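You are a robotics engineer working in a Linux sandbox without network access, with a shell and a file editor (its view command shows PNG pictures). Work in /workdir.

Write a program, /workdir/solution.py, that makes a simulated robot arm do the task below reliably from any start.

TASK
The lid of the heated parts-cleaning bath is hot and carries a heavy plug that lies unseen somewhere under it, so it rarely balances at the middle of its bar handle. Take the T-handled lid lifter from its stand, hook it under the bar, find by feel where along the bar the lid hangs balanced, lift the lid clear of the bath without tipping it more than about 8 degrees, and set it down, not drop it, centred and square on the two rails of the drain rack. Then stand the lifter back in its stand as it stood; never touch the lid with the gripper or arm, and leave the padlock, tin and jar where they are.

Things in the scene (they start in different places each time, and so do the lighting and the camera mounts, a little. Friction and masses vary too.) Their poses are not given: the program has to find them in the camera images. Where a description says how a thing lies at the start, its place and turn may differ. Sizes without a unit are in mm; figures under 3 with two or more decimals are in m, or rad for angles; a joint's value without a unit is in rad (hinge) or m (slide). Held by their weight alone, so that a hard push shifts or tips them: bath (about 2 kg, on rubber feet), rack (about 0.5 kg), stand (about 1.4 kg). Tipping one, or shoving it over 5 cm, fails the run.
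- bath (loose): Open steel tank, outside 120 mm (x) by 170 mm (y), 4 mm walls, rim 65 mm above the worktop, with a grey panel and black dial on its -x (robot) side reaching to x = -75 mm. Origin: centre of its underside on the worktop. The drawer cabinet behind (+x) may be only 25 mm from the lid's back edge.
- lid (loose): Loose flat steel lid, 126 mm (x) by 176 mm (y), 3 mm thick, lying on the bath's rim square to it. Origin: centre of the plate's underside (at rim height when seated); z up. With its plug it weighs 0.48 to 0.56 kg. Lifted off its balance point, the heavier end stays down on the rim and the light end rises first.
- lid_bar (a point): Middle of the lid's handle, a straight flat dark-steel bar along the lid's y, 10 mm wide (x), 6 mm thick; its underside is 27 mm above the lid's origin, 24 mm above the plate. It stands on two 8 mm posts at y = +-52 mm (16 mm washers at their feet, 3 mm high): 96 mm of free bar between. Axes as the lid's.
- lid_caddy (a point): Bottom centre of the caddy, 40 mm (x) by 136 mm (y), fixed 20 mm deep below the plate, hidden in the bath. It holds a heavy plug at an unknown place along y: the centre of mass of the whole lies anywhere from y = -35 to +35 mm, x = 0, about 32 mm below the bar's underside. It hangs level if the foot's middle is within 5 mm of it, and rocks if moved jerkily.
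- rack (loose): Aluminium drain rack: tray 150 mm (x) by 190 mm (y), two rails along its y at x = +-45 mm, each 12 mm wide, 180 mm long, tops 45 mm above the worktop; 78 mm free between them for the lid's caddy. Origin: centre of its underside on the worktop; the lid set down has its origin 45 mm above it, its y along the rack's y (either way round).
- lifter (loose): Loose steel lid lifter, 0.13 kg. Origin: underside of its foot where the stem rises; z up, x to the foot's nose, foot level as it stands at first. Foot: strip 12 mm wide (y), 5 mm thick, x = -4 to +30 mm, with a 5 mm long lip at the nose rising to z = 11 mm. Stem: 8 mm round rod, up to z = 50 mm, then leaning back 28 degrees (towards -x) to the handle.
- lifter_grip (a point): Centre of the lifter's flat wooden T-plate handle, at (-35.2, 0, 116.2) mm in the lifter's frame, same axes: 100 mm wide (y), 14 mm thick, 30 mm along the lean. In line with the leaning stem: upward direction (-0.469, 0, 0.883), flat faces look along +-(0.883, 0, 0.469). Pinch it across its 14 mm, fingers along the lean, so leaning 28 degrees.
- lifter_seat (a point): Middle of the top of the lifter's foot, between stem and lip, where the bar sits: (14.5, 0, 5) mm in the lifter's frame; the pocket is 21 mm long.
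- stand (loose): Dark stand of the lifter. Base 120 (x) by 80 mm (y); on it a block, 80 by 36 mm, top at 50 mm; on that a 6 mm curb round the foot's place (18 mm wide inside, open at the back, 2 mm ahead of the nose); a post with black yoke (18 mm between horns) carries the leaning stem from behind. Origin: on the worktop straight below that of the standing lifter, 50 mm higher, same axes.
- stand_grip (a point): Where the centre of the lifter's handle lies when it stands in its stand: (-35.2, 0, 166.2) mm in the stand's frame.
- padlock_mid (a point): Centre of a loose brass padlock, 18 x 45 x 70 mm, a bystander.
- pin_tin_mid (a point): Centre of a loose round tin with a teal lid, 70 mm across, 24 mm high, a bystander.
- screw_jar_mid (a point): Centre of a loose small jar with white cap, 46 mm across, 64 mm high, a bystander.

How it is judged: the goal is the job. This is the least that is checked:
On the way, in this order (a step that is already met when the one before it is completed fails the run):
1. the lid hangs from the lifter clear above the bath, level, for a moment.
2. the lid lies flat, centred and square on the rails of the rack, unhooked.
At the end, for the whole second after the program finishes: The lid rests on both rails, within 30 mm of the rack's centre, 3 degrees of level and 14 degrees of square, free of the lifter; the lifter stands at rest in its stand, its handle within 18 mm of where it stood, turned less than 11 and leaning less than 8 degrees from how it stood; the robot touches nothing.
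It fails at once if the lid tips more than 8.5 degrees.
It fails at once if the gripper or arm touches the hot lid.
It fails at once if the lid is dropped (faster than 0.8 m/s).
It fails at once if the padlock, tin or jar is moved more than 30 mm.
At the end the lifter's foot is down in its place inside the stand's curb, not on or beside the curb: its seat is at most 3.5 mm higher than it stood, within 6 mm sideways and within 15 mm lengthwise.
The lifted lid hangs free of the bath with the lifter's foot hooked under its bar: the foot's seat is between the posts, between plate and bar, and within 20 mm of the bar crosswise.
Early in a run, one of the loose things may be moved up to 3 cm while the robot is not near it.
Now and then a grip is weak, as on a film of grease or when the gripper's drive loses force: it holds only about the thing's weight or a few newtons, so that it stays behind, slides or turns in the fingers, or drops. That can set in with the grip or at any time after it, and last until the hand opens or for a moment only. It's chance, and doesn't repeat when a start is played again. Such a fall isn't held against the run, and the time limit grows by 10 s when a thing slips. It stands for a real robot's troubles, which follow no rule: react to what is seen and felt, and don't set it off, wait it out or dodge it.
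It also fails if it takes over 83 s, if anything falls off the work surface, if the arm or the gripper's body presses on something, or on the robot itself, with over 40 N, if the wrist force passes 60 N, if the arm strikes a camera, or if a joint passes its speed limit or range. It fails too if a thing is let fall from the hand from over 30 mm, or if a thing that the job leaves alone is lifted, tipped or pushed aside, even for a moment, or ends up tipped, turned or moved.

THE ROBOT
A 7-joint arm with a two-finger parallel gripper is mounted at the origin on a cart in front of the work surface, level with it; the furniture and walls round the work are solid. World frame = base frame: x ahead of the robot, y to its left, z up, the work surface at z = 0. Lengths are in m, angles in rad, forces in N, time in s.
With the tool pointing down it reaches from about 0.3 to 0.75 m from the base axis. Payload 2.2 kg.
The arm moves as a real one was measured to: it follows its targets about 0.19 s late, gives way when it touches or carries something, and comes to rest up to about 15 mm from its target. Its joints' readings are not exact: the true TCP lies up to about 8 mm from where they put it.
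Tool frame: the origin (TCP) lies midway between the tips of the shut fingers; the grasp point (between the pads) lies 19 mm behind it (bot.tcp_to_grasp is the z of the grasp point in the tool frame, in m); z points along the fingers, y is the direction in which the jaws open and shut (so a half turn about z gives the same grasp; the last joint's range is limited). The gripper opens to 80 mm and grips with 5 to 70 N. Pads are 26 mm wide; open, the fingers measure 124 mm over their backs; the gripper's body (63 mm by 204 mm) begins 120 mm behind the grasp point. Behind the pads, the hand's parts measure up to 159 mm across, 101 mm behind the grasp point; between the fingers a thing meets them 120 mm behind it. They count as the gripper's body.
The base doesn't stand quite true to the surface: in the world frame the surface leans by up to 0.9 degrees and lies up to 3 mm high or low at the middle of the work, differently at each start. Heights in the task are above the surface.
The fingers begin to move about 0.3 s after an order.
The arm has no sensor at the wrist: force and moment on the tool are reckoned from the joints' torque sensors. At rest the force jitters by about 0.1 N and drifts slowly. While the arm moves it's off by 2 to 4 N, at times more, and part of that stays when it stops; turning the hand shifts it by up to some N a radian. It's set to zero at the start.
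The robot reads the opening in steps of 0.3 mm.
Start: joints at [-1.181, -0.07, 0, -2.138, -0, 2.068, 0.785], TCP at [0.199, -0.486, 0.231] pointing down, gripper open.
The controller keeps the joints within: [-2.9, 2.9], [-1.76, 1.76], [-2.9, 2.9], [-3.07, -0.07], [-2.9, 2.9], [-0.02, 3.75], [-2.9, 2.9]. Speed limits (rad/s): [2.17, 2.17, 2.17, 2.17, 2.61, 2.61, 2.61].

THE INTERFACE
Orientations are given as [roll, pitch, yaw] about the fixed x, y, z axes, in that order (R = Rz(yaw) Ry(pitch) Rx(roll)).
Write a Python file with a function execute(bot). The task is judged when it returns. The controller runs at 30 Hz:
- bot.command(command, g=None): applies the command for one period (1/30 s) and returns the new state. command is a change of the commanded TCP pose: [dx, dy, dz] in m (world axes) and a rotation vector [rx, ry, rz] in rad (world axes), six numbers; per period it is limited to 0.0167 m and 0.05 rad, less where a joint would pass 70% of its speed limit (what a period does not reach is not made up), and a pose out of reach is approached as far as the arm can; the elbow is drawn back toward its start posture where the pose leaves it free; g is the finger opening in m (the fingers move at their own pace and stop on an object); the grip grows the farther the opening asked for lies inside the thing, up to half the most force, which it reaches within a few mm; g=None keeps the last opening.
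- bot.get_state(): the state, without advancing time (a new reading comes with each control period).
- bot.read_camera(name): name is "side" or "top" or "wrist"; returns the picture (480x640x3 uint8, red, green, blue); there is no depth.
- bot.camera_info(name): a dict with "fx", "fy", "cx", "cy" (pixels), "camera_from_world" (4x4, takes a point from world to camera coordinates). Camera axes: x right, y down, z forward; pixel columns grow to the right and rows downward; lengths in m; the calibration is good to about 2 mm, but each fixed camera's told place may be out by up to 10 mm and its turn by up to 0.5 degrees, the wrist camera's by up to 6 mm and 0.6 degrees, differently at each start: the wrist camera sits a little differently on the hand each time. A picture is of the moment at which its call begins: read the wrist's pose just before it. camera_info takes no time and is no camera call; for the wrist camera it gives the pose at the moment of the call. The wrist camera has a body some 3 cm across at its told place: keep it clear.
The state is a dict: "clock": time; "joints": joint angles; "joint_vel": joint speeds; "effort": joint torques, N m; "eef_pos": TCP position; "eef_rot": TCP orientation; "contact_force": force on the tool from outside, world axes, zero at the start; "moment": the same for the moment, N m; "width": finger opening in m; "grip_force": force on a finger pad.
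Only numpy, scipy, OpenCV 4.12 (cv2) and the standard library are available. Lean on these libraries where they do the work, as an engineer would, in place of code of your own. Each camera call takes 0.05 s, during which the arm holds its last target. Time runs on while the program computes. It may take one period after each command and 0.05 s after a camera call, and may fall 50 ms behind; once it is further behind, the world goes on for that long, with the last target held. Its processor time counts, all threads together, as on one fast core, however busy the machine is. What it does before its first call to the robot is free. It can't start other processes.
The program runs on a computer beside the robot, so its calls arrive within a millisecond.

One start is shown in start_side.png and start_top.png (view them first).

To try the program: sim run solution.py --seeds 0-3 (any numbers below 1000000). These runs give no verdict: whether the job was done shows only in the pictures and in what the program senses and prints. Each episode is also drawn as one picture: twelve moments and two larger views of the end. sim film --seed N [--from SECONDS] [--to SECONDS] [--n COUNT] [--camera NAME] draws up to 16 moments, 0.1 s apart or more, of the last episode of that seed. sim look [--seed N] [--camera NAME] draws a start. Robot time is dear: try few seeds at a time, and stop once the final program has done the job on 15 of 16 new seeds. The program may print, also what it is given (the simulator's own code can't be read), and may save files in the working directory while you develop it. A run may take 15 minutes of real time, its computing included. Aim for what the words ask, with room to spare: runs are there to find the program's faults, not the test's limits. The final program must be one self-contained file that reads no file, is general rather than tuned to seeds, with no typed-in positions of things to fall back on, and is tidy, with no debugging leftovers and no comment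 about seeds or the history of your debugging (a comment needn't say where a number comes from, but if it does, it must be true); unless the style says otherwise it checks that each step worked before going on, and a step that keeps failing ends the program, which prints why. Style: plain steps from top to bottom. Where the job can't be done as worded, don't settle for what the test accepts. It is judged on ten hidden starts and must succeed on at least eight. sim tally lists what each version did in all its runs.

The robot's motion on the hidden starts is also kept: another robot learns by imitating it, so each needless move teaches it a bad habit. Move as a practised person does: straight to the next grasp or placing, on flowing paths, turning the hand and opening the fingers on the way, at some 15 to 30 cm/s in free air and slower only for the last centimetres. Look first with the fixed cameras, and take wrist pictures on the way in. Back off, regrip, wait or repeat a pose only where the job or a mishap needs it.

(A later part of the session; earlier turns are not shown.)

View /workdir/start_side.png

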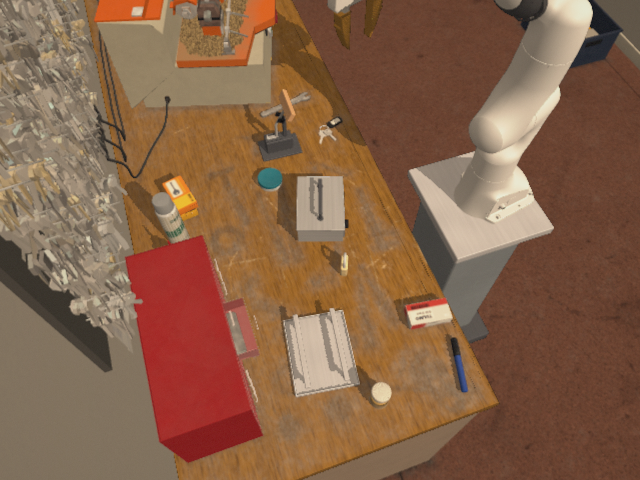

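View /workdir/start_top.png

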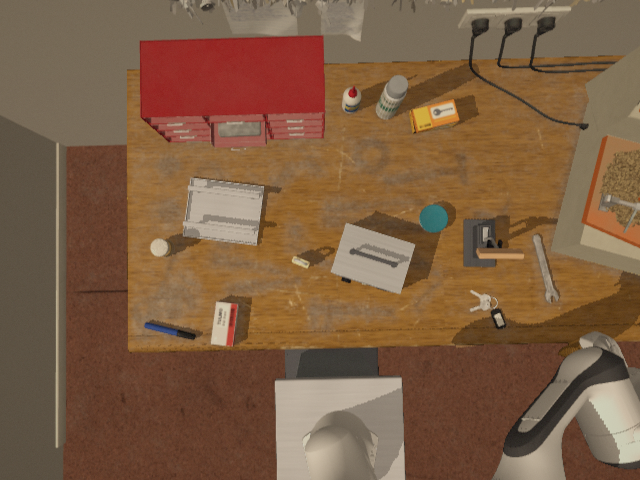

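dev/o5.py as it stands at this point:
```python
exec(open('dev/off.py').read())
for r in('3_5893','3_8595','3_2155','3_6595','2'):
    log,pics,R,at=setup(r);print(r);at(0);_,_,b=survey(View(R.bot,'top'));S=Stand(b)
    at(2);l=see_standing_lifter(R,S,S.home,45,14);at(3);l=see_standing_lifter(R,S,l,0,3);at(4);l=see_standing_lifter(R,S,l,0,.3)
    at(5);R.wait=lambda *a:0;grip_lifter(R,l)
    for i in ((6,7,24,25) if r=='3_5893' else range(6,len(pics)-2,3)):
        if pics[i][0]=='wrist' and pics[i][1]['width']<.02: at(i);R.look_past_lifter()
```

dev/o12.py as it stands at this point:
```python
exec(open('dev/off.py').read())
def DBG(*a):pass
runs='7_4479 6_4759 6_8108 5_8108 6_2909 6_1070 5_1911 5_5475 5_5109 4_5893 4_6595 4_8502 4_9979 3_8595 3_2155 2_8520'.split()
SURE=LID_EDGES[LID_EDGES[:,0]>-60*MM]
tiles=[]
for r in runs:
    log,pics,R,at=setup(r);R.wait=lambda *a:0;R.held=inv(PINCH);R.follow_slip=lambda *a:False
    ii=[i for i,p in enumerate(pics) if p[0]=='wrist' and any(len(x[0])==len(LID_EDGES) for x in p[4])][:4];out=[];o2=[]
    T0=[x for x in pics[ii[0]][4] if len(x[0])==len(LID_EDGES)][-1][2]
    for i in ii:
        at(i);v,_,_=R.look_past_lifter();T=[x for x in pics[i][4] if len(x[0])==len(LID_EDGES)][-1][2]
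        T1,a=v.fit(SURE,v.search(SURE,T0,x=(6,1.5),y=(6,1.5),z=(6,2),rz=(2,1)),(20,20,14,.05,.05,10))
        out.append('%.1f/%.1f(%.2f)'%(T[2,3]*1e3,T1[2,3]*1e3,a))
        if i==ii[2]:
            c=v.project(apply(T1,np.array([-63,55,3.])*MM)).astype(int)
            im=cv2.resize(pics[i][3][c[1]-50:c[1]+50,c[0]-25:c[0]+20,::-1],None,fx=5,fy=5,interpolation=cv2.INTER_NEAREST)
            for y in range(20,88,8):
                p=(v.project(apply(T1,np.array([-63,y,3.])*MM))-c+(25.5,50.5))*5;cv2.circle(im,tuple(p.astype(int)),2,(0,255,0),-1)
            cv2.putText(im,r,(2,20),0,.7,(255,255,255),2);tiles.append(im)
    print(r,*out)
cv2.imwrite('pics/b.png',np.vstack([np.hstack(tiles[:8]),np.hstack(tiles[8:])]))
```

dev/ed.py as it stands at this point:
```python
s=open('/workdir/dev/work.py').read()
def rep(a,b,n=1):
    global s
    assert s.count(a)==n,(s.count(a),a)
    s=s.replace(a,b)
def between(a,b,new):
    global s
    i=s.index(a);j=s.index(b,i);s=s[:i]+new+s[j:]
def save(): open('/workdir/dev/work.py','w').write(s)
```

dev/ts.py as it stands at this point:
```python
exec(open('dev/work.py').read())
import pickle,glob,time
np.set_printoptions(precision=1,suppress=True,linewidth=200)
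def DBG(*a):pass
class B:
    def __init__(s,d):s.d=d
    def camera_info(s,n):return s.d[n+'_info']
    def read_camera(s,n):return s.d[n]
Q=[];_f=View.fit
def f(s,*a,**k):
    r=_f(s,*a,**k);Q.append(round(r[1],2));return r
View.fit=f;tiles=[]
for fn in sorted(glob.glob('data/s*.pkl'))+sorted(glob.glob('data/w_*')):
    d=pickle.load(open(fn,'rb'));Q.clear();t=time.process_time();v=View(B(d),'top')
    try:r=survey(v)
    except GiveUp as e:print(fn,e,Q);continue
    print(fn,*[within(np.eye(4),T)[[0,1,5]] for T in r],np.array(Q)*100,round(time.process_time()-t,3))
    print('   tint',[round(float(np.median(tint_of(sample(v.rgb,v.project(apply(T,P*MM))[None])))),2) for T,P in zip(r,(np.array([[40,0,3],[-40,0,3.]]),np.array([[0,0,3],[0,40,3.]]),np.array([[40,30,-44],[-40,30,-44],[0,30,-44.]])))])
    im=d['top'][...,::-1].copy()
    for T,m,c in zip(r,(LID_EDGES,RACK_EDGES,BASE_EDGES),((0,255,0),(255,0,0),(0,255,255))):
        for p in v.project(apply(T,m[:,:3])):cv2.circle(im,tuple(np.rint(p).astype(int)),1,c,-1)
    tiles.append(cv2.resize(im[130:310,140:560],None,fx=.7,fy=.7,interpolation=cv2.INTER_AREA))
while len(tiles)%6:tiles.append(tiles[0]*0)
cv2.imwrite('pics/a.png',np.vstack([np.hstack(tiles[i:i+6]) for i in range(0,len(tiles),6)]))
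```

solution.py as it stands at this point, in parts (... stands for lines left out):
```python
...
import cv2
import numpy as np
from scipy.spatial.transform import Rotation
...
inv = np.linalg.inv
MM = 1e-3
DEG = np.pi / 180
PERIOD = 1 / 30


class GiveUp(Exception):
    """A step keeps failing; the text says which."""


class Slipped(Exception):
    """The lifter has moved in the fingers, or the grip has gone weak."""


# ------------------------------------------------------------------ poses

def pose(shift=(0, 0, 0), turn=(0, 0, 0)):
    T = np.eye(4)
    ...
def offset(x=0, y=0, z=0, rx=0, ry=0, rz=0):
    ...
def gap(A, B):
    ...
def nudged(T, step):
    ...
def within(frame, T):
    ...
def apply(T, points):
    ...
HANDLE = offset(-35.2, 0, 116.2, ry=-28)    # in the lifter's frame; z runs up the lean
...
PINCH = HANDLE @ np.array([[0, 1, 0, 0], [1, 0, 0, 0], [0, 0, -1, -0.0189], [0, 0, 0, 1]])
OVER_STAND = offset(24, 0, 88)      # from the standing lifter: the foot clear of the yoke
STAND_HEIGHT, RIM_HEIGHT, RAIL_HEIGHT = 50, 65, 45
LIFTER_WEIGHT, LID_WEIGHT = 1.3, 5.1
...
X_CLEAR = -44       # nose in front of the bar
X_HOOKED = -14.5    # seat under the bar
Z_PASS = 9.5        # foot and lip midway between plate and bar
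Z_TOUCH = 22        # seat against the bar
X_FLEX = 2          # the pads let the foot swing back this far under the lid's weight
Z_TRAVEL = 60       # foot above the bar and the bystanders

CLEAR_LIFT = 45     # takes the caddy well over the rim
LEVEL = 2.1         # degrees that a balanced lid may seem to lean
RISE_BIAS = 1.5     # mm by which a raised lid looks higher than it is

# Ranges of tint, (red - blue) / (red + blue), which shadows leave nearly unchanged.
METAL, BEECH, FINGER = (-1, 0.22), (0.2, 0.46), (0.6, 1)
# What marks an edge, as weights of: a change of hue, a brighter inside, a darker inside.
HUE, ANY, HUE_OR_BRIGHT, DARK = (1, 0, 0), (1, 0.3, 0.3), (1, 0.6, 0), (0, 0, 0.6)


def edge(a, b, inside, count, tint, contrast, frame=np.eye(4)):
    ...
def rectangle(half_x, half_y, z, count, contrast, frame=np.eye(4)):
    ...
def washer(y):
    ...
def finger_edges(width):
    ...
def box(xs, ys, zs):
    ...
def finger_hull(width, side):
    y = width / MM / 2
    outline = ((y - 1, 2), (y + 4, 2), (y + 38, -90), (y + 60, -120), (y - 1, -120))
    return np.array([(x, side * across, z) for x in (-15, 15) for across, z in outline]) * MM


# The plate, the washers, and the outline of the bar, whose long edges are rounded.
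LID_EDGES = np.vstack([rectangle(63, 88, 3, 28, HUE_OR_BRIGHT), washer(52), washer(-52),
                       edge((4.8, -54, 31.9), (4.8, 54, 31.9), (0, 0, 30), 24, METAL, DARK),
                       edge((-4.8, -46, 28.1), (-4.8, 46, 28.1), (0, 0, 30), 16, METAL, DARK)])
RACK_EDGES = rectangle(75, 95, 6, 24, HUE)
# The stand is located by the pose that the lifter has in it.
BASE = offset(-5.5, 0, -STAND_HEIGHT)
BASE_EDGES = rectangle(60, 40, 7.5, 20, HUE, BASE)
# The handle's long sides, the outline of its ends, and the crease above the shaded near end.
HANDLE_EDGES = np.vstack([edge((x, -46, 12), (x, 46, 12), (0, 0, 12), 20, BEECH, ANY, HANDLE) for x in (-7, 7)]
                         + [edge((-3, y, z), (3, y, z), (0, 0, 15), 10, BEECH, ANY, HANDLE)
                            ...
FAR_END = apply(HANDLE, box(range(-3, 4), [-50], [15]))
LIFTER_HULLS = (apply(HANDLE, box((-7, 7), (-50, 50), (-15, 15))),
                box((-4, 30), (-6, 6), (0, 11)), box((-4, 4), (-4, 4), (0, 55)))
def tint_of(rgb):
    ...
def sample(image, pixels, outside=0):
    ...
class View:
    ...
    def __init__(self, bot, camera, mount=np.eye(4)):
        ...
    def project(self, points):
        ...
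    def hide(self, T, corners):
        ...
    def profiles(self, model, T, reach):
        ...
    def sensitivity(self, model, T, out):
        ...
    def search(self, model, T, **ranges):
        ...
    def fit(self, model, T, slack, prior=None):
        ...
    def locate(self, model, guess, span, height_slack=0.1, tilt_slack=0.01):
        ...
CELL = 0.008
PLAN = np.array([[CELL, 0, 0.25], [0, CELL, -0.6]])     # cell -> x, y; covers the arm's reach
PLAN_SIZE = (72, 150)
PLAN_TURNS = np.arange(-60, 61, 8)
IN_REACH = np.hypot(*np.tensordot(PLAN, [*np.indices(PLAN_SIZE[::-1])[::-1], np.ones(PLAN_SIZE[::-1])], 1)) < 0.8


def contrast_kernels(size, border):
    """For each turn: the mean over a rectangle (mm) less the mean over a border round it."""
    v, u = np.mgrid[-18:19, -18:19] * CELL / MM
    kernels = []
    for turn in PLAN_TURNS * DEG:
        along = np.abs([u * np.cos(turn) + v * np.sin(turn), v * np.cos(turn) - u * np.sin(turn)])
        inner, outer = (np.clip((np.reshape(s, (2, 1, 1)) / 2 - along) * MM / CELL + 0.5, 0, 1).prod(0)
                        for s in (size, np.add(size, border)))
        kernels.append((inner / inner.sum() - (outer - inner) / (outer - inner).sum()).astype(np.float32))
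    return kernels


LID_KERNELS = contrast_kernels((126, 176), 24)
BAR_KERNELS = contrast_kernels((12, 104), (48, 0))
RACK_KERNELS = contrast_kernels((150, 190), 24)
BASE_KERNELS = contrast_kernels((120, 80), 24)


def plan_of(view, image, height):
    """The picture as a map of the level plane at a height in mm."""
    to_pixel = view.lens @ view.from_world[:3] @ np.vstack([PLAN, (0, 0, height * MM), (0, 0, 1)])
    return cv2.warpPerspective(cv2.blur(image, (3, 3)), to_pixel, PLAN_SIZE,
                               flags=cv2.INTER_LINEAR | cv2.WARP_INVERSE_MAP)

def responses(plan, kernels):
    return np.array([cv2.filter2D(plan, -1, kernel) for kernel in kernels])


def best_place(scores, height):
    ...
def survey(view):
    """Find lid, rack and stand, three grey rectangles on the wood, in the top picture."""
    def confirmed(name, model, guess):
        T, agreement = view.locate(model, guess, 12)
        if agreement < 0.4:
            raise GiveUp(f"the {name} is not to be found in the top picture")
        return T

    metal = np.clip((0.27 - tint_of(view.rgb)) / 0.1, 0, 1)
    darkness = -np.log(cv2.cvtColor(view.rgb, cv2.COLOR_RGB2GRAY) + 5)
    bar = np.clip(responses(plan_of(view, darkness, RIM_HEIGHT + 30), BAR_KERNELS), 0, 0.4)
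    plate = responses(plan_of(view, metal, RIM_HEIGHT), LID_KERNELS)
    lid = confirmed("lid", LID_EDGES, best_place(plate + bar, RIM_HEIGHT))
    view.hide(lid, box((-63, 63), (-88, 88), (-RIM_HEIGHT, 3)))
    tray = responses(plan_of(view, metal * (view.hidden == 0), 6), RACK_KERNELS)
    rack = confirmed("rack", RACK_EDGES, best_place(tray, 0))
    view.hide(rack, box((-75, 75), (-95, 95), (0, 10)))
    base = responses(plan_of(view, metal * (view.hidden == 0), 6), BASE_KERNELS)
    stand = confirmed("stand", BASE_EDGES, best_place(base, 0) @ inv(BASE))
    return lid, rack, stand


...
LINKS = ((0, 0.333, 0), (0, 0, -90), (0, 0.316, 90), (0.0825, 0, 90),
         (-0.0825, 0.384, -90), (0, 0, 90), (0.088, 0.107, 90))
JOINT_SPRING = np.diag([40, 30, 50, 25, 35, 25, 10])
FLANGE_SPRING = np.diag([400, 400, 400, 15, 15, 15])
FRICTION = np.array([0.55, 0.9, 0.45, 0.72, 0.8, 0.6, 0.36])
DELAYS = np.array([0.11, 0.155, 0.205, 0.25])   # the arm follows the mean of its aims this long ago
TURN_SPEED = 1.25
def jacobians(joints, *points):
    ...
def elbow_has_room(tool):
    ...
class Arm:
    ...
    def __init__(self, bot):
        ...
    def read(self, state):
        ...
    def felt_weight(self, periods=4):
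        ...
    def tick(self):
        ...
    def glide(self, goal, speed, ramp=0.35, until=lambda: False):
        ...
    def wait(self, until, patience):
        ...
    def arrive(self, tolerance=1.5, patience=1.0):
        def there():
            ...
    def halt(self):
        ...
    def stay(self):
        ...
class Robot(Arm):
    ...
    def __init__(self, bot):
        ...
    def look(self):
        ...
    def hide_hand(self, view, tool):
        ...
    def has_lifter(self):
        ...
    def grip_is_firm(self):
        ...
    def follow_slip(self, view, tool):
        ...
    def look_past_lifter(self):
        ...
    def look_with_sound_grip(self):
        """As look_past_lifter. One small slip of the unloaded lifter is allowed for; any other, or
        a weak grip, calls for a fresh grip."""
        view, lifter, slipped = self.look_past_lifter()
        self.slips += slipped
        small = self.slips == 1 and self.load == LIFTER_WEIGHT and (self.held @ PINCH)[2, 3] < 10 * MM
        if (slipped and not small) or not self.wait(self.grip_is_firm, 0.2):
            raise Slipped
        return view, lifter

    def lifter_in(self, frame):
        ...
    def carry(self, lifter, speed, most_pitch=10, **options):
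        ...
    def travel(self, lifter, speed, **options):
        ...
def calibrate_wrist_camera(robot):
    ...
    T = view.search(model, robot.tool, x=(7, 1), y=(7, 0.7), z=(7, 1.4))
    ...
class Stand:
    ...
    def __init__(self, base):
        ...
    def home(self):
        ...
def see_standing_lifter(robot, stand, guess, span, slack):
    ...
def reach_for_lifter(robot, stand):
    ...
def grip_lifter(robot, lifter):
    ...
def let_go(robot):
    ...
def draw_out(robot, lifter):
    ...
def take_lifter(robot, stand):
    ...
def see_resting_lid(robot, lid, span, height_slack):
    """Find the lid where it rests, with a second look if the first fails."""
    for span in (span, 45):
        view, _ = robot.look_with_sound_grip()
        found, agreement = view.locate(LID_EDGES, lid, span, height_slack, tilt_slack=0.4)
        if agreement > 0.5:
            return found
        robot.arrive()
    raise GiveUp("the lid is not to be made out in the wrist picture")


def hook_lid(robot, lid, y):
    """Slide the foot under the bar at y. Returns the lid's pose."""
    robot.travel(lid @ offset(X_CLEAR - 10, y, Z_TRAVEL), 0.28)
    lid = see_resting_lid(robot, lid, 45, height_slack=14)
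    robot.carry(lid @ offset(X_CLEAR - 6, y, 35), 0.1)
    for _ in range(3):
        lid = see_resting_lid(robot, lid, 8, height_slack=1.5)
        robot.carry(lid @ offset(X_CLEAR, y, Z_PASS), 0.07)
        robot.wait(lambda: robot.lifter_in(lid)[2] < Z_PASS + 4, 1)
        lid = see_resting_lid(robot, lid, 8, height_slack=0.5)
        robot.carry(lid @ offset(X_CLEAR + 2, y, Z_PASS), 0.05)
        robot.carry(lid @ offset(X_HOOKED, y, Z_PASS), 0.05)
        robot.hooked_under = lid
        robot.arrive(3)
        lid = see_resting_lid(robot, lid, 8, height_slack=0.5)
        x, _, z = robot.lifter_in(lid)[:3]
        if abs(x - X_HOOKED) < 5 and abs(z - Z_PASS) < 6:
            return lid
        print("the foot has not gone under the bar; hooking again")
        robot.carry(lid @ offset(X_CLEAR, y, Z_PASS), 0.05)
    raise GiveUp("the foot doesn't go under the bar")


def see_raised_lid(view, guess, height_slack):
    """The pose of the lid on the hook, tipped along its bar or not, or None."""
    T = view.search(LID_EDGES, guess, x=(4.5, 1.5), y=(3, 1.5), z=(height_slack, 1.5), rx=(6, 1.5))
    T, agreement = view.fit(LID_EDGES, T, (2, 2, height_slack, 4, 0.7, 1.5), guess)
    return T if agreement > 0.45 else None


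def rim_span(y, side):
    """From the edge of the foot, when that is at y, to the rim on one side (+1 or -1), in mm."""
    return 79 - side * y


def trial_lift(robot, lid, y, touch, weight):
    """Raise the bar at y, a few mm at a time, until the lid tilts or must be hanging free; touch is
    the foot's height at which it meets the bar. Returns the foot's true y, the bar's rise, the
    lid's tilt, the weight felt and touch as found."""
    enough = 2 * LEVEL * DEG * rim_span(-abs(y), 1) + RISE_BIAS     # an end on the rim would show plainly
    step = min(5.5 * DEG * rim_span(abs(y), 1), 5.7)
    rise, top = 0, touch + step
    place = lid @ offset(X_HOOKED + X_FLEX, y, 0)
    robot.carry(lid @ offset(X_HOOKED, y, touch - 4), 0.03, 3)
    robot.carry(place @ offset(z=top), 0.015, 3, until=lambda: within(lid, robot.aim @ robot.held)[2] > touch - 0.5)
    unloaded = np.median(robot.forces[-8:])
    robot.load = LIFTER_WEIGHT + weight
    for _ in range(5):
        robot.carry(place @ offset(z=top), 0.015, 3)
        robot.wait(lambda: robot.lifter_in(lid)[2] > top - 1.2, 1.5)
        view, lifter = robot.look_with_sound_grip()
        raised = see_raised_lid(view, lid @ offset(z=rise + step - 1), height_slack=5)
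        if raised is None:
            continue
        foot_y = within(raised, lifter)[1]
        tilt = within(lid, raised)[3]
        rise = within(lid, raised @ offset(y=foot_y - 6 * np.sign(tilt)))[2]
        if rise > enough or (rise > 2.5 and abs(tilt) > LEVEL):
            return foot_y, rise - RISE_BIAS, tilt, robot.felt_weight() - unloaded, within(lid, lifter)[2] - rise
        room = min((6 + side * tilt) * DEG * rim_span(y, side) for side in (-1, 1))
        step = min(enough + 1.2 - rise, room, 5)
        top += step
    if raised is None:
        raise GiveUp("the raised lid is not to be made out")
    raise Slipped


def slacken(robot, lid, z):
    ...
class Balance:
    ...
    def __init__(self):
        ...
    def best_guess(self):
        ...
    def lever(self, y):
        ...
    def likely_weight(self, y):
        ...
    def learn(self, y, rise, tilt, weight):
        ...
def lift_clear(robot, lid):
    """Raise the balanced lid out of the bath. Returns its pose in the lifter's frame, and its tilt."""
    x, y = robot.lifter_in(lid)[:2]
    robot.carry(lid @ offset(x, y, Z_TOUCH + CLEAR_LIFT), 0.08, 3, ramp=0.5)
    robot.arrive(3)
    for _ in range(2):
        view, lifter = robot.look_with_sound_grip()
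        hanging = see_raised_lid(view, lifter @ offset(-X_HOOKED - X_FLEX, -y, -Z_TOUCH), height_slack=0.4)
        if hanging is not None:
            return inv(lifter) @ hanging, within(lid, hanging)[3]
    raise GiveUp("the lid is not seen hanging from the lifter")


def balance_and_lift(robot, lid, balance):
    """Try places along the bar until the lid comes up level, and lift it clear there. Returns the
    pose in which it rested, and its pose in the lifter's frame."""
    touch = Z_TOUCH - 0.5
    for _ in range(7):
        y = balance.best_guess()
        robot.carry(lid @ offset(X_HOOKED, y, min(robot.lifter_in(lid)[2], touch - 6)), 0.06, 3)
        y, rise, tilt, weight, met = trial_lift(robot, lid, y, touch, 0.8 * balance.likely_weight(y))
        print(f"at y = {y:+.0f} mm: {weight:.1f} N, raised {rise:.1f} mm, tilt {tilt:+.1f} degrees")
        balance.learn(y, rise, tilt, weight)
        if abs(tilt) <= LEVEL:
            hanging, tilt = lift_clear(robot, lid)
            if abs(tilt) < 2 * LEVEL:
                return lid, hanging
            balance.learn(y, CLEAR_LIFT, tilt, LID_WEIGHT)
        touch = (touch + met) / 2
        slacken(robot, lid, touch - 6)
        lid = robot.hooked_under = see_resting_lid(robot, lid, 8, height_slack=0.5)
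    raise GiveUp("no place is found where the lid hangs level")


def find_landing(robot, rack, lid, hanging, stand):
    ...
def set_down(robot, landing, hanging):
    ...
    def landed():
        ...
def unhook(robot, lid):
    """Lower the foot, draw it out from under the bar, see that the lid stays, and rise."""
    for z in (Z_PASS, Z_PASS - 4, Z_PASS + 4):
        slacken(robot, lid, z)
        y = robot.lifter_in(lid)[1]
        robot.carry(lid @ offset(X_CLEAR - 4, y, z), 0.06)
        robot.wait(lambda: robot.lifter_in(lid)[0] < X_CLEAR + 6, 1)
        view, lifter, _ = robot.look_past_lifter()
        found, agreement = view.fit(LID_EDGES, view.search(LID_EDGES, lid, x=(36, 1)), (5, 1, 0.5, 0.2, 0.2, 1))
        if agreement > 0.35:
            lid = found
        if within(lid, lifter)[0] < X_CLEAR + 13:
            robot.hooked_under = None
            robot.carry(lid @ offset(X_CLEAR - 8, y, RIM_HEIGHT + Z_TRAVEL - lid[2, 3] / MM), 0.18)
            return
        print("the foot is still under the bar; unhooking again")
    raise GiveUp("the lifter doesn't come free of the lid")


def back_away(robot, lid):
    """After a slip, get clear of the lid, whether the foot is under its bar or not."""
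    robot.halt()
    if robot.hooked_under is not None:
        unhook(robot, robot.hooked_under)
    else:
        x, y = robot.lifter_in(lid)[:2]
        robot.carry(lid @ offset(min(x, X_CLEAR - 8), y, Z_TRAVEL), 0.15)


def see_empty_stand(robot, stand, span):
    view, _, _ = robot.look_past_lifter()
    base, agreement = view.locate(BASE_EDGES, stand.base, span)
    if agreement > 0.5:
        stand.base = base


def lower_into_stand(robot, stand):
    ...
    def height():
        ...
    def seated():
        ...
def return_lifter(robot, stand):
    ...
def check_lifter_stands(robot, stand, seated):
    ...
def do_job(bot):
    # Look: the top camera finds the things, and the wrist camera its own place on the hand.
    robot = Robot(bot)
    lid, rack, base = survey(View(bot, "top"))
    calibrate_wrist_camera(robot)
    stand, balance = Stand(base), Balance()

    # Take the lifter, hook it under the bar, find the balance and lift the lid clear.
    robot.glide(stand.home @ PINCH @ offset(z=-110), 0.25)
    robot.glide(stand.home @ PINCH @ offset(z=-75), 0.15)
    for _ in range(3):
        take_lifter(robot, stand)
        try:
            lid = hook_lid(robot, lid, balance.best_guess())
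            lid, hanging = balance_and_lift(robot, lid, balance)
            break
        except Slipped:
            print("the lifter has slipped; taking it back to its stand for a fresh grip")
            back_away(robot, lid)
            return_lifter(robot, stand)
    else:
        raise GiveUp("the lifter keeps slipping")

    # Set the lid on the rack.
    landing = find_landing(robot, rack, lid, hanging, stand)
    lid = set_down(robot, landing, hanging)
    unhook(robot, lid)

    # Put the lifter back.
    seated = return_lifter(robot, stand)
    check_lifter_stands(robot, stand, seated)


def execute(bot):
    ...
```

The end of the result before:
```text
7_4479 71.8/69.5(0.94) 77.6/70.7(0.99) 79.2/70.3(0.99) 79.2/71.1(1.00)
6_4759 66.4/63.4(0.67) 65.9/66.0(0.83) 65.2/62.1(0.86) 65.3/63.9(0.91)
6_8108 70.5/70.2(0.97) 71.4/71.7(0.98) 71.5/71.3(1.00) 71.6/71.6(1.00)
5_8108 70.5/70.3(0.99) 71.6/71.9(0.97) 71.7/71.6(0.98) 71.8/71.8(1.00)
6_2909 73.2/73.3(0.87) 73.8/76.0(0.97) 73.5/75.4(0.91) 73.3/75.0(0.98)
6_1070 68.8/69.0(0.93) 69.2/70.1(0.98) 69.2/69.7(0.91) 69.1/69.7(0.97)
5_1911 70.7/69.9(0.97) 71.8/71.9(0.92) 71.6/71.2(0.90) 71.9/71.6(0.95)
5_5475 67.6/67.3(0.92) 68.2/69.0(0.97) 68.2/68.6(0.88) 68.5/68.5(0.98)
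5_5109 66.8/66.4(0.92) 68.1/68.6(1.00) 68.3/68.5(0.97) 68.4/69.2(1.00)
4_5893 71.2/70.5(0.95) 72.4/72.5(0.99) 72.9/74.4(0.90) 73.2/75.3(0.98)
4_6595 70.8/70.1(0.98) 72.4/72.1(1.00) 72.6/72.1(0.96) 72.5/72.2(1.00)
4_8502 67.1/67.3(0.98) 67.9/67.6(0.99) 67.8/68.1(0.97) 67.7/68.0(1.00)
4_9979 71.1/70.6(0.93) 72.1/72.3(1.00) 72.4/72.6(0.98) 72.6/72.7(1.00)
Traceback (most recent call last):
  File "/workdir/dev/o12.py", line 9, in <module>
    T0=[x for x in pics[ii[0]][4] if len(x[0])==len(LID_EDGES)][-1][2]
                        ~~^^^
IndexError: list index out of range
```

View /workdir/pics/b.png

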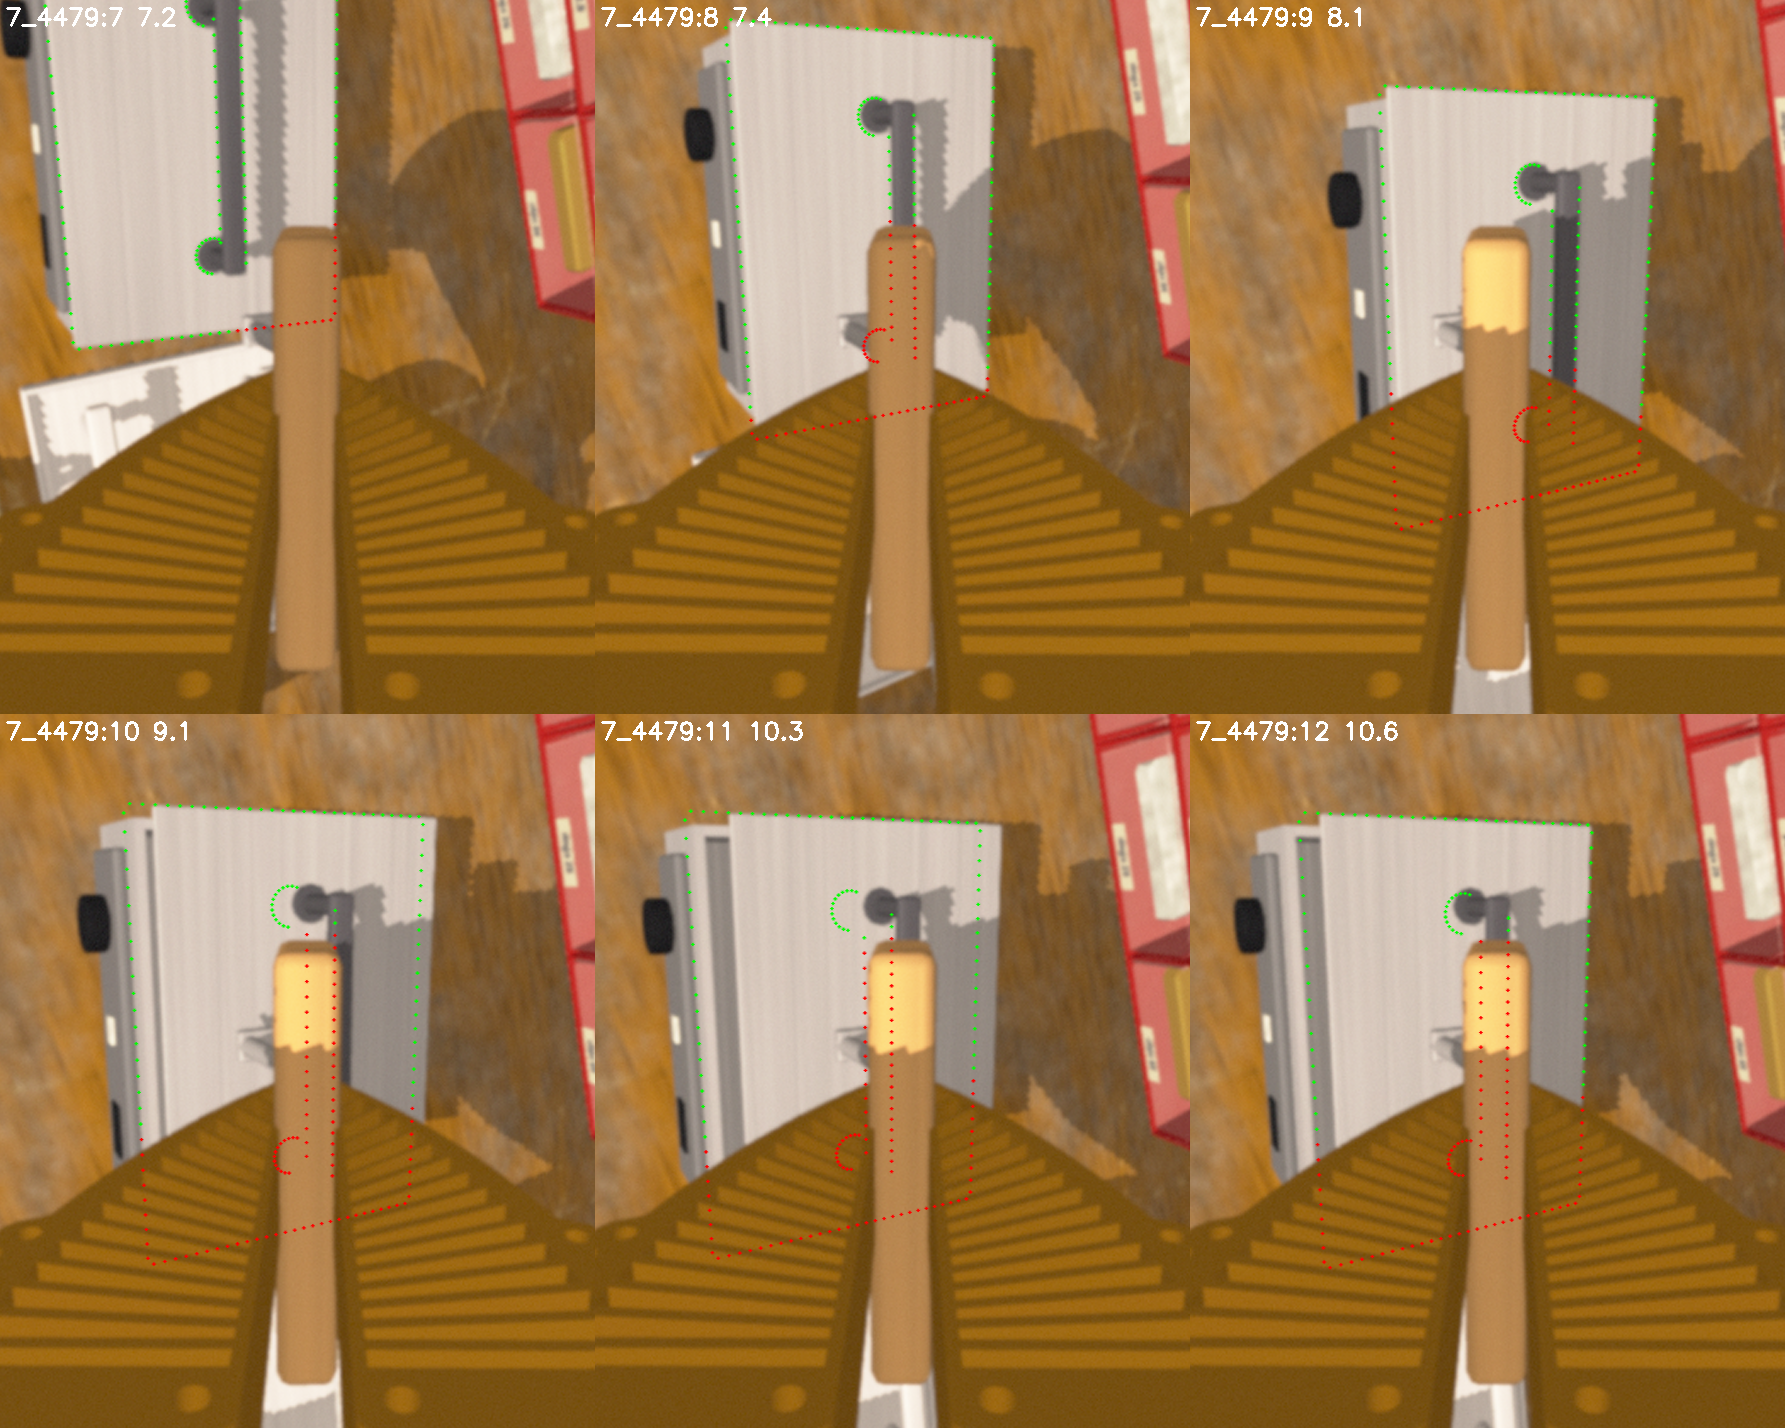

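```bash
cd /workdir && export OPENBLAS_NUM_THREADS=1; cat > dev/o13.py <<'E'
exec(open('dev/off.py').read())
def DBG(*a):pass
runs='7_4479 6_4759 6_8108 5_8108 6_2909 6_1070 5_1911 5_5475 5_5109 4_5893 4_6595 4_8502 4_9979'.split()
FULL=LID_EDGES;SURE=LID_EDGES[LID_EDGES[:,0]>-60*MM]
for r in runs:
    log,pics,R,at=setup(r);R.wait=lambda *a:0;R.held=inv(PINCH);R.follow_slip=lambda *a:False;print(r)
    at(0);top=survey(View(R.bot,'top'))[0]
    end=([i for i,p in enumerate(pics) if p[0]=='top'])[1]
    ii=[i for i,p in enumerate(pics[:end]) if p[0]=='wrist' and any(len(x[0])==len(FULL) for x in p[4])]
    if r=='5_5475':ii=ii[5:]
    old=None;lid=top
    for n,i in enumerate(ii):
        at(i);v,l,_=R.look_past_lifter();T=[x for x in pics[i][4] if len(x[0])==len(FULL)][-1][2]
        lz=within(lid,l)[2]
        if n<4 or lz<21.5:
            lid,a=v.locate(SURE,lid,45 if n==0 else 8,(14,1.5,.5)[min(n,2)],.4 if n==0 else .15);old=T
            if n in(0,3) or n>3:print('  rest %d'%i,within(np.eye(4),lid)[2:5],'old',within(np.eye(4),T)[2:5],'%.2f'%a)
        elif lz<50:
            g=lid@offset(z=lz-21)
            U=v.search(SURE,g,x=(4.5,1.5),y=(3,1.5),z=(3,1.5),rx=(6,1.5));U,a=v.fit(SURE,U,(2,2,1,4,.2,1.5),g)
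            print('     up %d'%i,within(lid,U)[2:],'old',within(old,T)[2:],'%.2f'%a,'touch %.1f'%within(U,l)[2])
E
python3 dev/o13.py
```

```text
7_4479
  rest 7 [69.3 -0.3 -1.2] old [71.8 -0.2 -0.9] 0.96
  rest 10 [69.9 -0.2 -1.2] old [79.2  0.  -0.4] 1.00
     up 11 [14.3  0.2  0.2 -0.1] old [ 4.5  0.2  0.1 -0.1] 0.79 touch 22.1
     up 12 [17.9  0.2  0.1 -0.1] old [15.6  0.3  1.6  0. ] 0.76 touch 22.0
6_4759
  rest 7 [63.8 -0.1 -1.1] old [66.4 -0.6 -1.9] 0.72
  rest 10 [66.7 -0.6 -1.1] old [65.3 -0.9 -1.3] 0.98
     up 11 [ 6.  -3.7  0.1  0.3] old [ 6.  -3.4 -0.   0.4] 1.00 touch 21.9
  rest 12 [66.8 -0.6 -1.2] old [65.7 -1.  -1.4] 0.95
     up 13 [ 6.1 -1.4  0.  -0.8] old [ 4.7 -1.1  0.1 -0.6] 0.75 touch 21.6
     up 14 [11.3 -1.3  0.  -0.7] old [ 9.6 -1.1  0.2 -0.5] 0.72 touch 21.6
6_8108
  rest 7 [70.3 -0.4 -0.1] old [70.5 -0.4 -0.1] 0.96
  rest 10 [71.6 -0.3 -0.1] old [71.6 -0.1 -0. ] 1.00
     up 11 [ 4.9 -3.1  0.1  0.1] old [ 5.6 -3.3  0.3 -0. ] 0.98 touch 20.6
  rest 12 [71.7 -0.3 -0.1] old [71.6 -0.1 -0.2] 1.00
     up 13 [ 4.4  2.9 -0.  -0. ] old [ 4.8  2.7  0.1 -0.1] 0.97 touch 19.5
  rest 14 [71.9 -0.3 -0.1] old [71.8 -0.3 -0.2] 0.90
     up 15 [4.  2.9 0.1 0.3] old [5.6 2.8 0.4 0.3] 1.00 touch 20.0
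  rest 16 [72.4 -0.3 -0.1] old [72.1 -0.5 -0.2] 0.95
     up 17 [ 3.8 -0.7  0.1  0. ] old [ 4.9 -0.5  0.6  0.1] 0.95 touch 20.1
     up 18 [ 8.1 -0.5  0.1  0.1] old [ 9.2 -0.4  0.6  0.2] 0.95 touch 19.9
5_8108
  rest 8 [70.3 -0.4 -0.1] old [70.5 -0.4 -0.1] 0.98
  rest 11 [71.8 -0.3 -0.1] old [71.8 -0.2 -0. ] 1.00
     up 12 [ 2.5 -1.1  0.5  0.1] old [ 3.5 -1.1  1.1  0.1] 0.98 touch 23.0
     up 13 [ 4.7 -2.5  0.5  0. ] old [ 5.8 -2.7  1.   0.1] 0.97 touch 23.3
  rest 14 [71.8 -0.3 -0.1] old [71.8 -0.2 -0.2] 0.97
     up 15 [ 4.5  1.3  0.1 -0. ] old [ 4.9  1.   0.5 -0. ] 0.93 touch 20.4
6_2909
  rest 7 [73.3 -0.7 -1.2] old [73.2 -0.7 -1.1] 0.92
  rest 10 [74.7 -1.1 -1.3] old [73.3 -1.4 -1.4] 0.98
     up 11 [ 3.9  3.3 -0.1 -0.5] old [ 5.4  3.6  0.  -0.5] 0.92 touch 20.2
  rest 12 [74.1 -1.1 -1.2] old [73.3 -1.3 -1.5] 0.91
     up 13 [ 3.7 -0.2  0.  -0. ] old [ 5.2 -0.   0.5  0. ] 0.92 touch 20.7
     up 14 [ 8.1  0.  -0.   0. ] old [9.3 0.1 0.4 0.1] 0.90 touch 20.6
6_1070
  rest 7 [69.  -0.4 -0.3] old [68.8 -0.5 -0.3] 0.93
  rest 10 [69.6 -0.4 -0.4] old [69.1 -0.4 -0.4] 0.97
     up 11 [ 4.1 -0.4  0.2  0. ] old [ 4.9 -0.4  0.5  0. ] 0.95 touch 21.3
     up 12 [ 8.6 -0.4  0.2  0. ] old [ 9.  -0.4  0.5  0. ] 0.94 touch 20.8
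5_1911
  rest 8 [69.9 -0.4 -1.1] old [70.7 -0.3 -1.1] 0.94
  rest 11 [71.4 -0.2 -1.1] old [71.9 -0.  -1.1] 0.94
     up 12 [3.  0.8 0.2 0.2] old [2.2 0.6 0.2 0.2] 0.98 touch 23.1
     up 13 [ 6.5  3.2  0.1 -0.1] old [ 5.5  3.1  0.1 -0.1] 1.00 touch 22.7
  rest 14 [71.6 -0.2 -1.2] old [72.1  0.  -1.2] 1.00
     up 15 [ 3.5 -0.5  0.2 -0.5] old [ 1.8 -0.7  0.1 -0.4] 0.95 touch 22.9
     up 16 [ 5.  -1.7  0.7 -0.3] old [ 4.7 -1.8  1.  -0.2] 0.93 touch 24.1
  rest 17 [71.6 -0.1 -1.2] old [72.4  0.2 -1.2] 0.97
     up 18 [ 4.2 -0.6  0.7 -0.4] old [ 3.3 -0.9  1.1 -0.3] 0.94 touch 23.9
     up 19 [ 5.6 -0.4  0.7  0.2] old [ 5.1 -0.9  1.1 -0. ] 0.93 touch 24.7
5_5475
  rest 22 [67.5 -0.3 -0.6] old [67.6 -0.5 -0.8] 0.88
  rest 25 [68.2 -0.6 -0.7] old [68.9 -0.7 -0.7] 0.97
     up 26 [ 5.5  3.1 -0.  -0.3] old [ 5.7  3.3 -0.  -0.2] 0.97 touch 21.3
  rest 27 [68.5 -0.6 -0.8] old [69.1 -0.3 -1.1] 0.92
     up 28 [ 4.  -1.9 -0.1  0.3] old [ 3.7 -2.1  0.2  0.4] 0.91 touch 20.6
  rest 29 [69.4 -0.5 -1.1] old [69.   0.1 -1.5] 0.84
     up 30 [ 3.4  0.5 -0.   0.4] old [ 4.1  0.1  0.5 -0. ] 0.90 touch 21.1
5_5109
  rest 21 [66.4 -0.9  0. ] old [66.8 -1.   0. ] 0.93
  rest 24 [68.2 -1.  -0.2] old [68.4 -1.  -0.1] 0.98
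     up 25 [ 4.6 -2.4  0.2 -0.2] old [ 5.  -2.3  0.4 -0.2] 1.00 touch 21.6
  rest 26 [68.2 -1.1 -0.1] old [68.5 -1.  -0.2] 0.99
     up 27 [ 3.4 -1.1  0.3 -0.1] old [ 4.3 -1.1  1.1 -0. ] 0.98 touch 22.3
4_5893
  rest 21 [70.5  0.2 -1. ] old [71.2  0.1 -1. ] 0.94
  rest 24 [72.9  0.2 -1.1] old [73.2  0.3 -1.2] 0.95
     up 25 [ 5.9 -3.5 -0.1  0.1] old [ 7.4 -3.7  0.4  0.1] 0.98 touch 19.7
  rest 26 [73.1  0.2 -1.1] old [73.7  0.4 -1.2] 1.00
     up 27 [ 2.8 -0.3  0.  -0.2] old [ 3.8 -0.6  0.5 -0.2] 0.70 touch 21.3
4_6595
  rest 7 [70.  -0.2 -0.5] old [70.8 -0.3 -0.4] 0.99
  rest 10 [71.6 -0.4 -0.5] old [72.5 -0.5 -0.4] 1.00
     up 11 [ 2.  -0.9  0.6 -0.2] old [ 2.7 -0.9  1.3 -0. ] 0.97 touch 23.6
     up 12 [ 5.  -1.2  0.6 -0.2] old [ 5.2 -1.   1.2 -0.1] 0.97 touch 23.3
4_8502
  rest 7 [67.3 -0.1 -0.5] old [67.1 -0.2 -0.5] 0.97
  rest 10 [67.5 -0.  -0.7] old [67.7  0.1 -0.7] 1.00
     up 11 [3.8 1.9 0.1 0. ] old [4.4 1.8 0.3 0. ] 0.98 touch 21.2
  rest 12 [67.3  0.  -0.6] old [67.9  0.2 -0.5] 0.96
     up 13 [ 4.3 -2.8 -0.1  0. ] old [ 4.2 -3.  -0.1  0. ] 0.96 touch 20.4
  rest 14 [67.4  0.1 -0.7] old [67.7  0.2 -0.6] 0.97
     up 15 [ 3.5  2.3  0.1 -0. ] old [ 3.9  2.2  0.2 -0.1] 0.97 touch 21.2
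  rest 16 [67.2  0.1 -0.8] old [67.5  0.2 -0.6] 0.99
     up 17 [ 3.1  1.4  0.1 -0.1] old [ 4.   1.3  0.4 -0.1] 0.97 touch 21.5
4_9979
  rest 7 [70.6 -0.3 -0.2] old [71.1 -0.4 -0.2] 0.95
  rest 10 [72.1 -0.4 -0.4] old [72.6 -0.1 -0.4] 0.98
     up 11 [ 5.6 -3.8 -0.1  0.4] old [ 6.7 -3.9  0.2  0.4] 0.97 touch 20.3
  rest 12 [72.  -0.2 -0.4] old [72.6  0.1 -0.4] 0.90
     up 13 [3.1 1.1 0.2 0.6] old [4.  1.  0.6 0.7] 0.80 touch 21.1
```

```bash
cd /workdir && export OPENBLAS_NUM_THREADS=1; cp dev/work.py dev/work_t7.py; python3 - <<'E'
exec(open('dev/ed.py').read())
rep('''RACK_EDGES = rectangle''','''# Seen from the hand, the plate's near edge is easily confused with the bath's panel below it.
LID_EDGES_FROM_HAND = LID_EDGES[LID_EDGES[:, 0] > -62 * MM]
RACK_EDGES = rectangle''')
rep("RISE_BIAS = 1.5     # mm by which a raised lid looks higher than it is\n","")
rep('''class Slipped(Exception):
    """The lifter has moved in the fingers, or the grip has gone weak."""''','''class BadHold(Exception):
    """The lifter has slid in the fingers, the grip has gone weak, or the lid doesn't come up."""''')
s=s.replace("raise Slipped","raise BadHold").replace("except Slipped","except BadHold")
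rep("the lifter has slipped; taking it back to its stand for a fresh grip","the hold is not sound; taking the lifter back to its stand for a fresh grip")
rep('"the lifter keeps slipping"','"the lifter keeps slipping or losing the lid"')
rep('"""After a slip, get clear','"""After a bad hold, get clear')
# survey
rep('''def contrast_kernels(size, border):
    """For each turn: the mean over a rectangle (mm) less the mean over a border round it."""''','''def contrast_kernels(size, border, x=0):
    """For each turn: the mean over a rectangle centred at x (mm) less the mean over a border round it."""''')
rep("np.abs([u * np.cos(turn) + v * np.sin(turn), v","np.abs([u * np.cos(turn) + v * np.sin(turn) - x, v")
rep('''BASE_KERNELS = contrast_kernels((120, 80), 24)
''','''BASE_KERNELS = contrast_kernels((120, 80), 24)
HANDLE_KERNELS = contrast_kernels((22, 100), (40, 0), x=-32)
''')
rep("cv2.filter2D(plan, -1, kernel)","cv2.filter2D(plan, -1, kernel, borderType=cv2.BORDER_REPLICATE)")
rep('''    """Find lid, rack and stand, three grey rectangles on the wood, in the top picture."""''','''    """Find lid, rack and stand, three grey rectangles on the wood, in the top picture. The lid has
    a dark bar over it, the stand the lifter's pale handle."""''')
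rep('''    stand = confirmed("stand", BASE_EDGES, best_place(base, 0) @ inv(BASE))''','''    handle = np.clip(responses(plan_of(view, -darkness, 170), HANDLE_KERNELS), 0, 0.5)
    stand = confirmed("stand", BASE_EDGES, best_place(base + handle, 0) @ inv(BASE))''')
# lid
rep('''view.locate(LID_EDGES, lid, span, height_slack, tilt_slack=0.4)
        DBG('lid', within(np.eye(4), found), agreement)
        if agreement > 0.5:''','''view.locate(LID_EDGES_FROM_HAND, lid, span, height_slack, 0.4 if span > 10 else 0.15)
        DBG('lid', within(np.eye(4), found), agreement)
        if agreement > 0.6:''')
rep('''    for _ in range(3):
        lid = see_resting_lid(robot, lid, 8, height_slack=1.5)
        robot.carry(lid @ offset(X_CLEAR, y, Z_PASS), 0.07)
        robot.wait(lambda: robot.lifter_in(lid)[2] < Z_PASS + 4, 1)
        lid = see_resting_lid(robot, lid, 8, height_slack=0.5)
        robot.carry(lid @ offset(X_CLEAR + 2, y, Z_PASS), 0.05)
        robot.carry(lid @ offset(X_HOOKED, y, Z_PASS), 0.05)
''','''    for z in (Z_PASS, Z_PASS - 4, Z_PASS + 3):
        lid = see_resting_lid(robot, lid, 8, height_slack=1.5)
        robot.carry(lid @ offset(X_CLEAR, y, z), 0.07)
        robot.wait(lambda: robot.lifter_in(lid)[2] < z + 4, 1)
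        lid = see_resting_lid(robot, lid, 8, height_slack=0.5)
        robot.carry(lid @ offset(X_CLEAR + 2, y, z), 0.05)
        robot.carry(lid @ offset(X_HOOKED, y, z), 0.05)
''')
rep('''        x, _, z = robot.lifter_in(lid)[:3]
        DBG('hooked', robot.lifter_in(lid))
        if abs(x - X_HOOKED) < 5 and abs(z - Z_PASS) < 6:''','''        DBG('hooked', robot.lifter_in(lid))
        if np.abs(robot.lifter_in(lid)[[0, 2]] - (X_HOOKED, z)).max() < 6:''')
rep('''again")
        robot.carry(lid @ offset(X_CLEAR, y, Z_PASS), 0.05)''','''again")
        robot.carry(lid @ offset(X_CLEAR, y, z), 0.05)''')
between("def see_raised_lid","def rim_span",'''def see_raised_lid(view, guess):
    """The pose of the lid on the hook, tipped along its bar or not, or None."""
    T = view.search(LID_EDGES_FROM_HAND, guess, x=(4.5, 1.5), y=(3, 1.5), z=(3, 1.5), rx=(6, 1.5))
    T, agreement = view.fit(LID_EDGES_FROM_HAND, T, (2, 2, 1, 4, 0.2, 1.5), guess)
    DBG('raised', within(guess, T), agreement)
    return T if agreement > 0.5 else None


''')
rep('''rim_span(-abs(y), 1) + RISE_BIAS     # an end on the rim would show plainly
    step = min(5.5 * DEG * rim_span(abs(y), 1), 5.7)
    rise, top = 0, touch + step
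''','''rim_span(-abs(y), 1) + 0.8       # an end left on the rim would show plainly
    top = touch + min(4.5 * DEG * rim_span(abs(y), 1), 5.7)
''')
rep("see_raised_lid(view, lid @ offset(z=rise + step - 1), height_slack=5)","see_raised_lid(view, lid @ offset(z=height - touch))")
rep('''        view, lifter = robot.look_with_sound_grip()
        raised = see''','''        view, lifter = robot.look_with_sound_grip()
        height = within(lid, lifter)[2]
        raised = see''')
rep("return foot_y, rise - RISE_BIAS, tilt, robot.felt_weight() - unloaded, within(lid, lifter)[2] - rise","return foot_y, rise, tilt, robot.felt_weight() - unloaded, height - rise")
rep('''        step = min(enough + 1.2 - rise, room, 5)
        top += step
''','''        top = height + min(enough + 2 - rise, room, 6)
''')
rep("-y, -Z_TOUCH), height_slack=0.4)","-y, -Z_TOUCH))")
rep('''        balance.learn(y, rise, tilt, weight)
        if abs(tilt) <= LEVEL:
''','''        if abs(tilt) <= LEVEL and weight < 0.4 * LID_WEIGHT:
            raise BadHold
        balance.learn(y, rise, tilt, weight)
        if abs(tilt) <= LEVEL:
''')
rep('''        found, agreement = view.fit(LID_EDGES, view.search(LID_EDGES, lid, x=(36, 1)), (5, 1, 0.5, 0.2, 0.2, 1))
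''','''        found = view.search(LID_EDGES_FROM_HAND, lid, x=(36, 1))
        found, agreement = view.fit(LID_EDGES_FROM_HAND, found, (5, 1, 0.5, 0.2, 0.2, 1))
''')
rep("        if agreement > 0.35:\n            lid = found","        if agreement > 0.5:\n            lid = found")
save()
E
cat > dev/o14.py <<'E'
exec(open('dev/off.py').read())
def DBG(*a):
    if a[0]=='raised':print('  hanging',a[1],round(a[2],2),end='')
runs='6_4759 6_8108 6_2909 6_1070 5_4759 5_1911 5_5475 5_5109 4_5893 4_6595 4_8502 4_9979'.split()
for r in runs:
    log,pics,R,at=setup(r);R.wait=lambda *a:0;R.held=inv(PINCH);R.follow_slip=lambda *a:False;print(r,end='')
    k=([i for i,p in enumerate(pics) if p[0]=='top'])[1];old=lambda i:[x for x in pics[i][4] if len(x[0])==len(LID_EDGES)][-1][2]
    at(k-1);v,l,_=R.look_past_lifter();see_raised_lid(v,old(k-1))
    at(k+2);v,l,_=R.look_past_lifter();g=old(k+2)@offset(-3,1.5)
    T,a=v.fit(LID_EDGES_FROM_HAND,v.search(LID_EDGES_FROM_HAND,g,x=(36,1)),(5,1,.5,.2,.2,1));print('  rack',within(old(k+2),T),round(a,2))
E
python3 dev/o14.py
cat > dev/ts2.py <<'E'
exec(open('dev/work.py').read())
import pickle,glob
np.set_printoptions(precision=2,suppress=True,linewidth=200)
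class B:
    def __init__(s,d):s.d=d
    def camera_info(s,n):return s.d[n+'_info']
    def read_camera(s,n):return s.d[n]
M=[];_b=best_place
def best_place(sc,h):
    m=(sc*IN_REACH).max(0);r,c=np.unravel_index(m.argmax(),m.shape);a=m.max();m[max(r-8,0):r+9,max(c-8,0):c+9]=0;M.append((a,m.max()));return _b(sc,h)
Q=[];_f=View.fit
def f(s,*a,**k):
    r=_f(s,*a,**k);Q.append(r[1]);return r
View.fit=f
D=[(fn,pickle.load(open(fn,'rb'))) for fn in sorted(glob.glob('data/s*.pkl'))+sorted(glob.glob('data/w_*'))]
for fn in glob.glob('data/run[678]_*'):
    p=pickle.load(open(fn,'rb'))[1][0];D.append((fn,{'top':p[3],'top_info':p[2]}))
A=[]
for fn,d in D:
    M.clear();Q.clear()
    try:r=survey(View(B(d),'top'))
    except GiveUp as e:print(fn,e,Q);continue
    A.append([a-b for a,b in M]+Q[:])
    if min(A[-1][:3])<.2 or min(Q)<.6 or '132' in fn:print(fn,np.array(M).ravel(),np.array(Q),within(np.eye(4),r[2])[[0,1,5]])
print(len(A),np.min(A,0),np.median(A,0))
E
python3 dev/ts2.py
```

```text
6_4759  hanging [-0.4 -0.3  0.5 -0.5 -0.  -0.5] 0.72  rack [-0.   0.2  0.   0.3 -0.1  0.3] 0.79
6_8108  hanging [-0.1 -0.   0.4 -0.2  0.1  0. ] 0.98  rack [-0.2 -0.   0.4 -0.2  0.  -0.1] 0.99
6_2909  hanging [-0.2 -0.   0.4  0.1  0.   0. ] 0.92  rack [-0.1  0.   0.1  0.2 -0.   0.1] 0.93
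6_1070  hanging [-0.3 -0.1  0.7 -0.1  0.1  0. ] 0.94  rack [-0.   0.  -0.   0.2 -0.   0. ] 0.9
5_4759  hanging [ 0.3  0.  -0.2 -0.   0.   0.1] 0.66  rack [ 0.1  0.   0.  -0.1 -0.1 -0. ] 0.82
5_1911  hanging [-0.1  0.  -0.3  0.2 -0.2  0.1] 0.99  rack [-0.3  0.1  0.2 -0.4 -0.1 -0. ] 0.8
5_5475  hanging [ 0.2  0.  -0.3 -0.   0.1 -0. ] 0.96  rack [-0.1  0.2  0.2 -0.6  0.2 -0.3] 0.87
5_5109  hanging [-0.3 -0.1  0.4  0.1  0.  -0. ] 1.0  rack [ 0.   0.   0.1  0.3 -0.1  0.3] 0.9
4_5893  hanging [-0.2 -0.1  0.2 -0.2  0.  -0.2] 0.72  rack [ 0.1  0.1 -0.   0.2  0.   0.1] 0.82
4_6595  hanging [-0.2 -0.   0.2  0.1 -0.   0. ] 1.0  rack [-0.2 -0.   0.2 -0.1 -0.1 -0. ] 1.0
4_8502  hanging [-0.2 -0.1  0.3 -0.  -0.   0. ] 0.98  rack [-0.  -0.  -0.   0.1 -0.1  0.1] 1.0
4_9979  hanging [-1.2 -1.2  1.6 -1.6 -0.1 -1.2] 0.66  rack [ 0.  -0.1  0.1 -0.4 -0.1 -0.3] 0.81
data/w_start_top.pkl [1.1  0.66 0.75 0.34 1.05 0.69] [0.87 0.59 0.94] [ 488.4  -364.95   -2.85]
data/w_t110.pkl [1.08 0.66 0.77 0.34 1.15 0.77] [0.95 0.52 0.93] [ 543.62 -299.43  -14.84]
data/w_t114.pkl [1.17 0.67 0.74 0.35 1.14 0.74] [0.93 0.54 0.95] [ 526.72 -336.23   -4.93]
data/w_t123.pkl [1.05 0.68 0.7  0.32 1.08 0.74] [0.99 0.51 0.93] [ 522.49 -383.66   -2.31]
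data/w_t128.pkl [1.11 0.75 0.69 0.31 0.98 0.68] [0.73 0.59 0.95] [ 585.17 -341.64   -1.18]
data/w_t129.pkl [1.15 0.72 0.75 0.41 1.08 0.75] [0.91 0.55 0.95] [ 485.97 -269.18   -5.9 ]
data/w_t130.pkl [1.12 0.67 0.7  0.33 1.01 0.83] [0.92 0.85 0.96] [ 518.47 -335.17  -13.64]
data/w_t132.pkl [1.02 0.69 0.72 0.31 1.19 0.65] [0.93 0.58 0.95] [ 604.37 -354.49   -6.68]
data/w_t136.pkl [1.06 0.66 0.73 0.31 0.9  0.79] [0.89 0.88 0.95] [ 533.35 -172.43   -7.97]
data/run7_132.pkl [1.15 0.65 0.77 0.32 0.92 0.71] [0.89 0.91 0.95] [ 657.79 -221.1    -6.08]
59 [0.23 0.31 0.11 0.73 0.51 0.91] [0.42 0.42 0.31 0.9  0.9  0.95]
```

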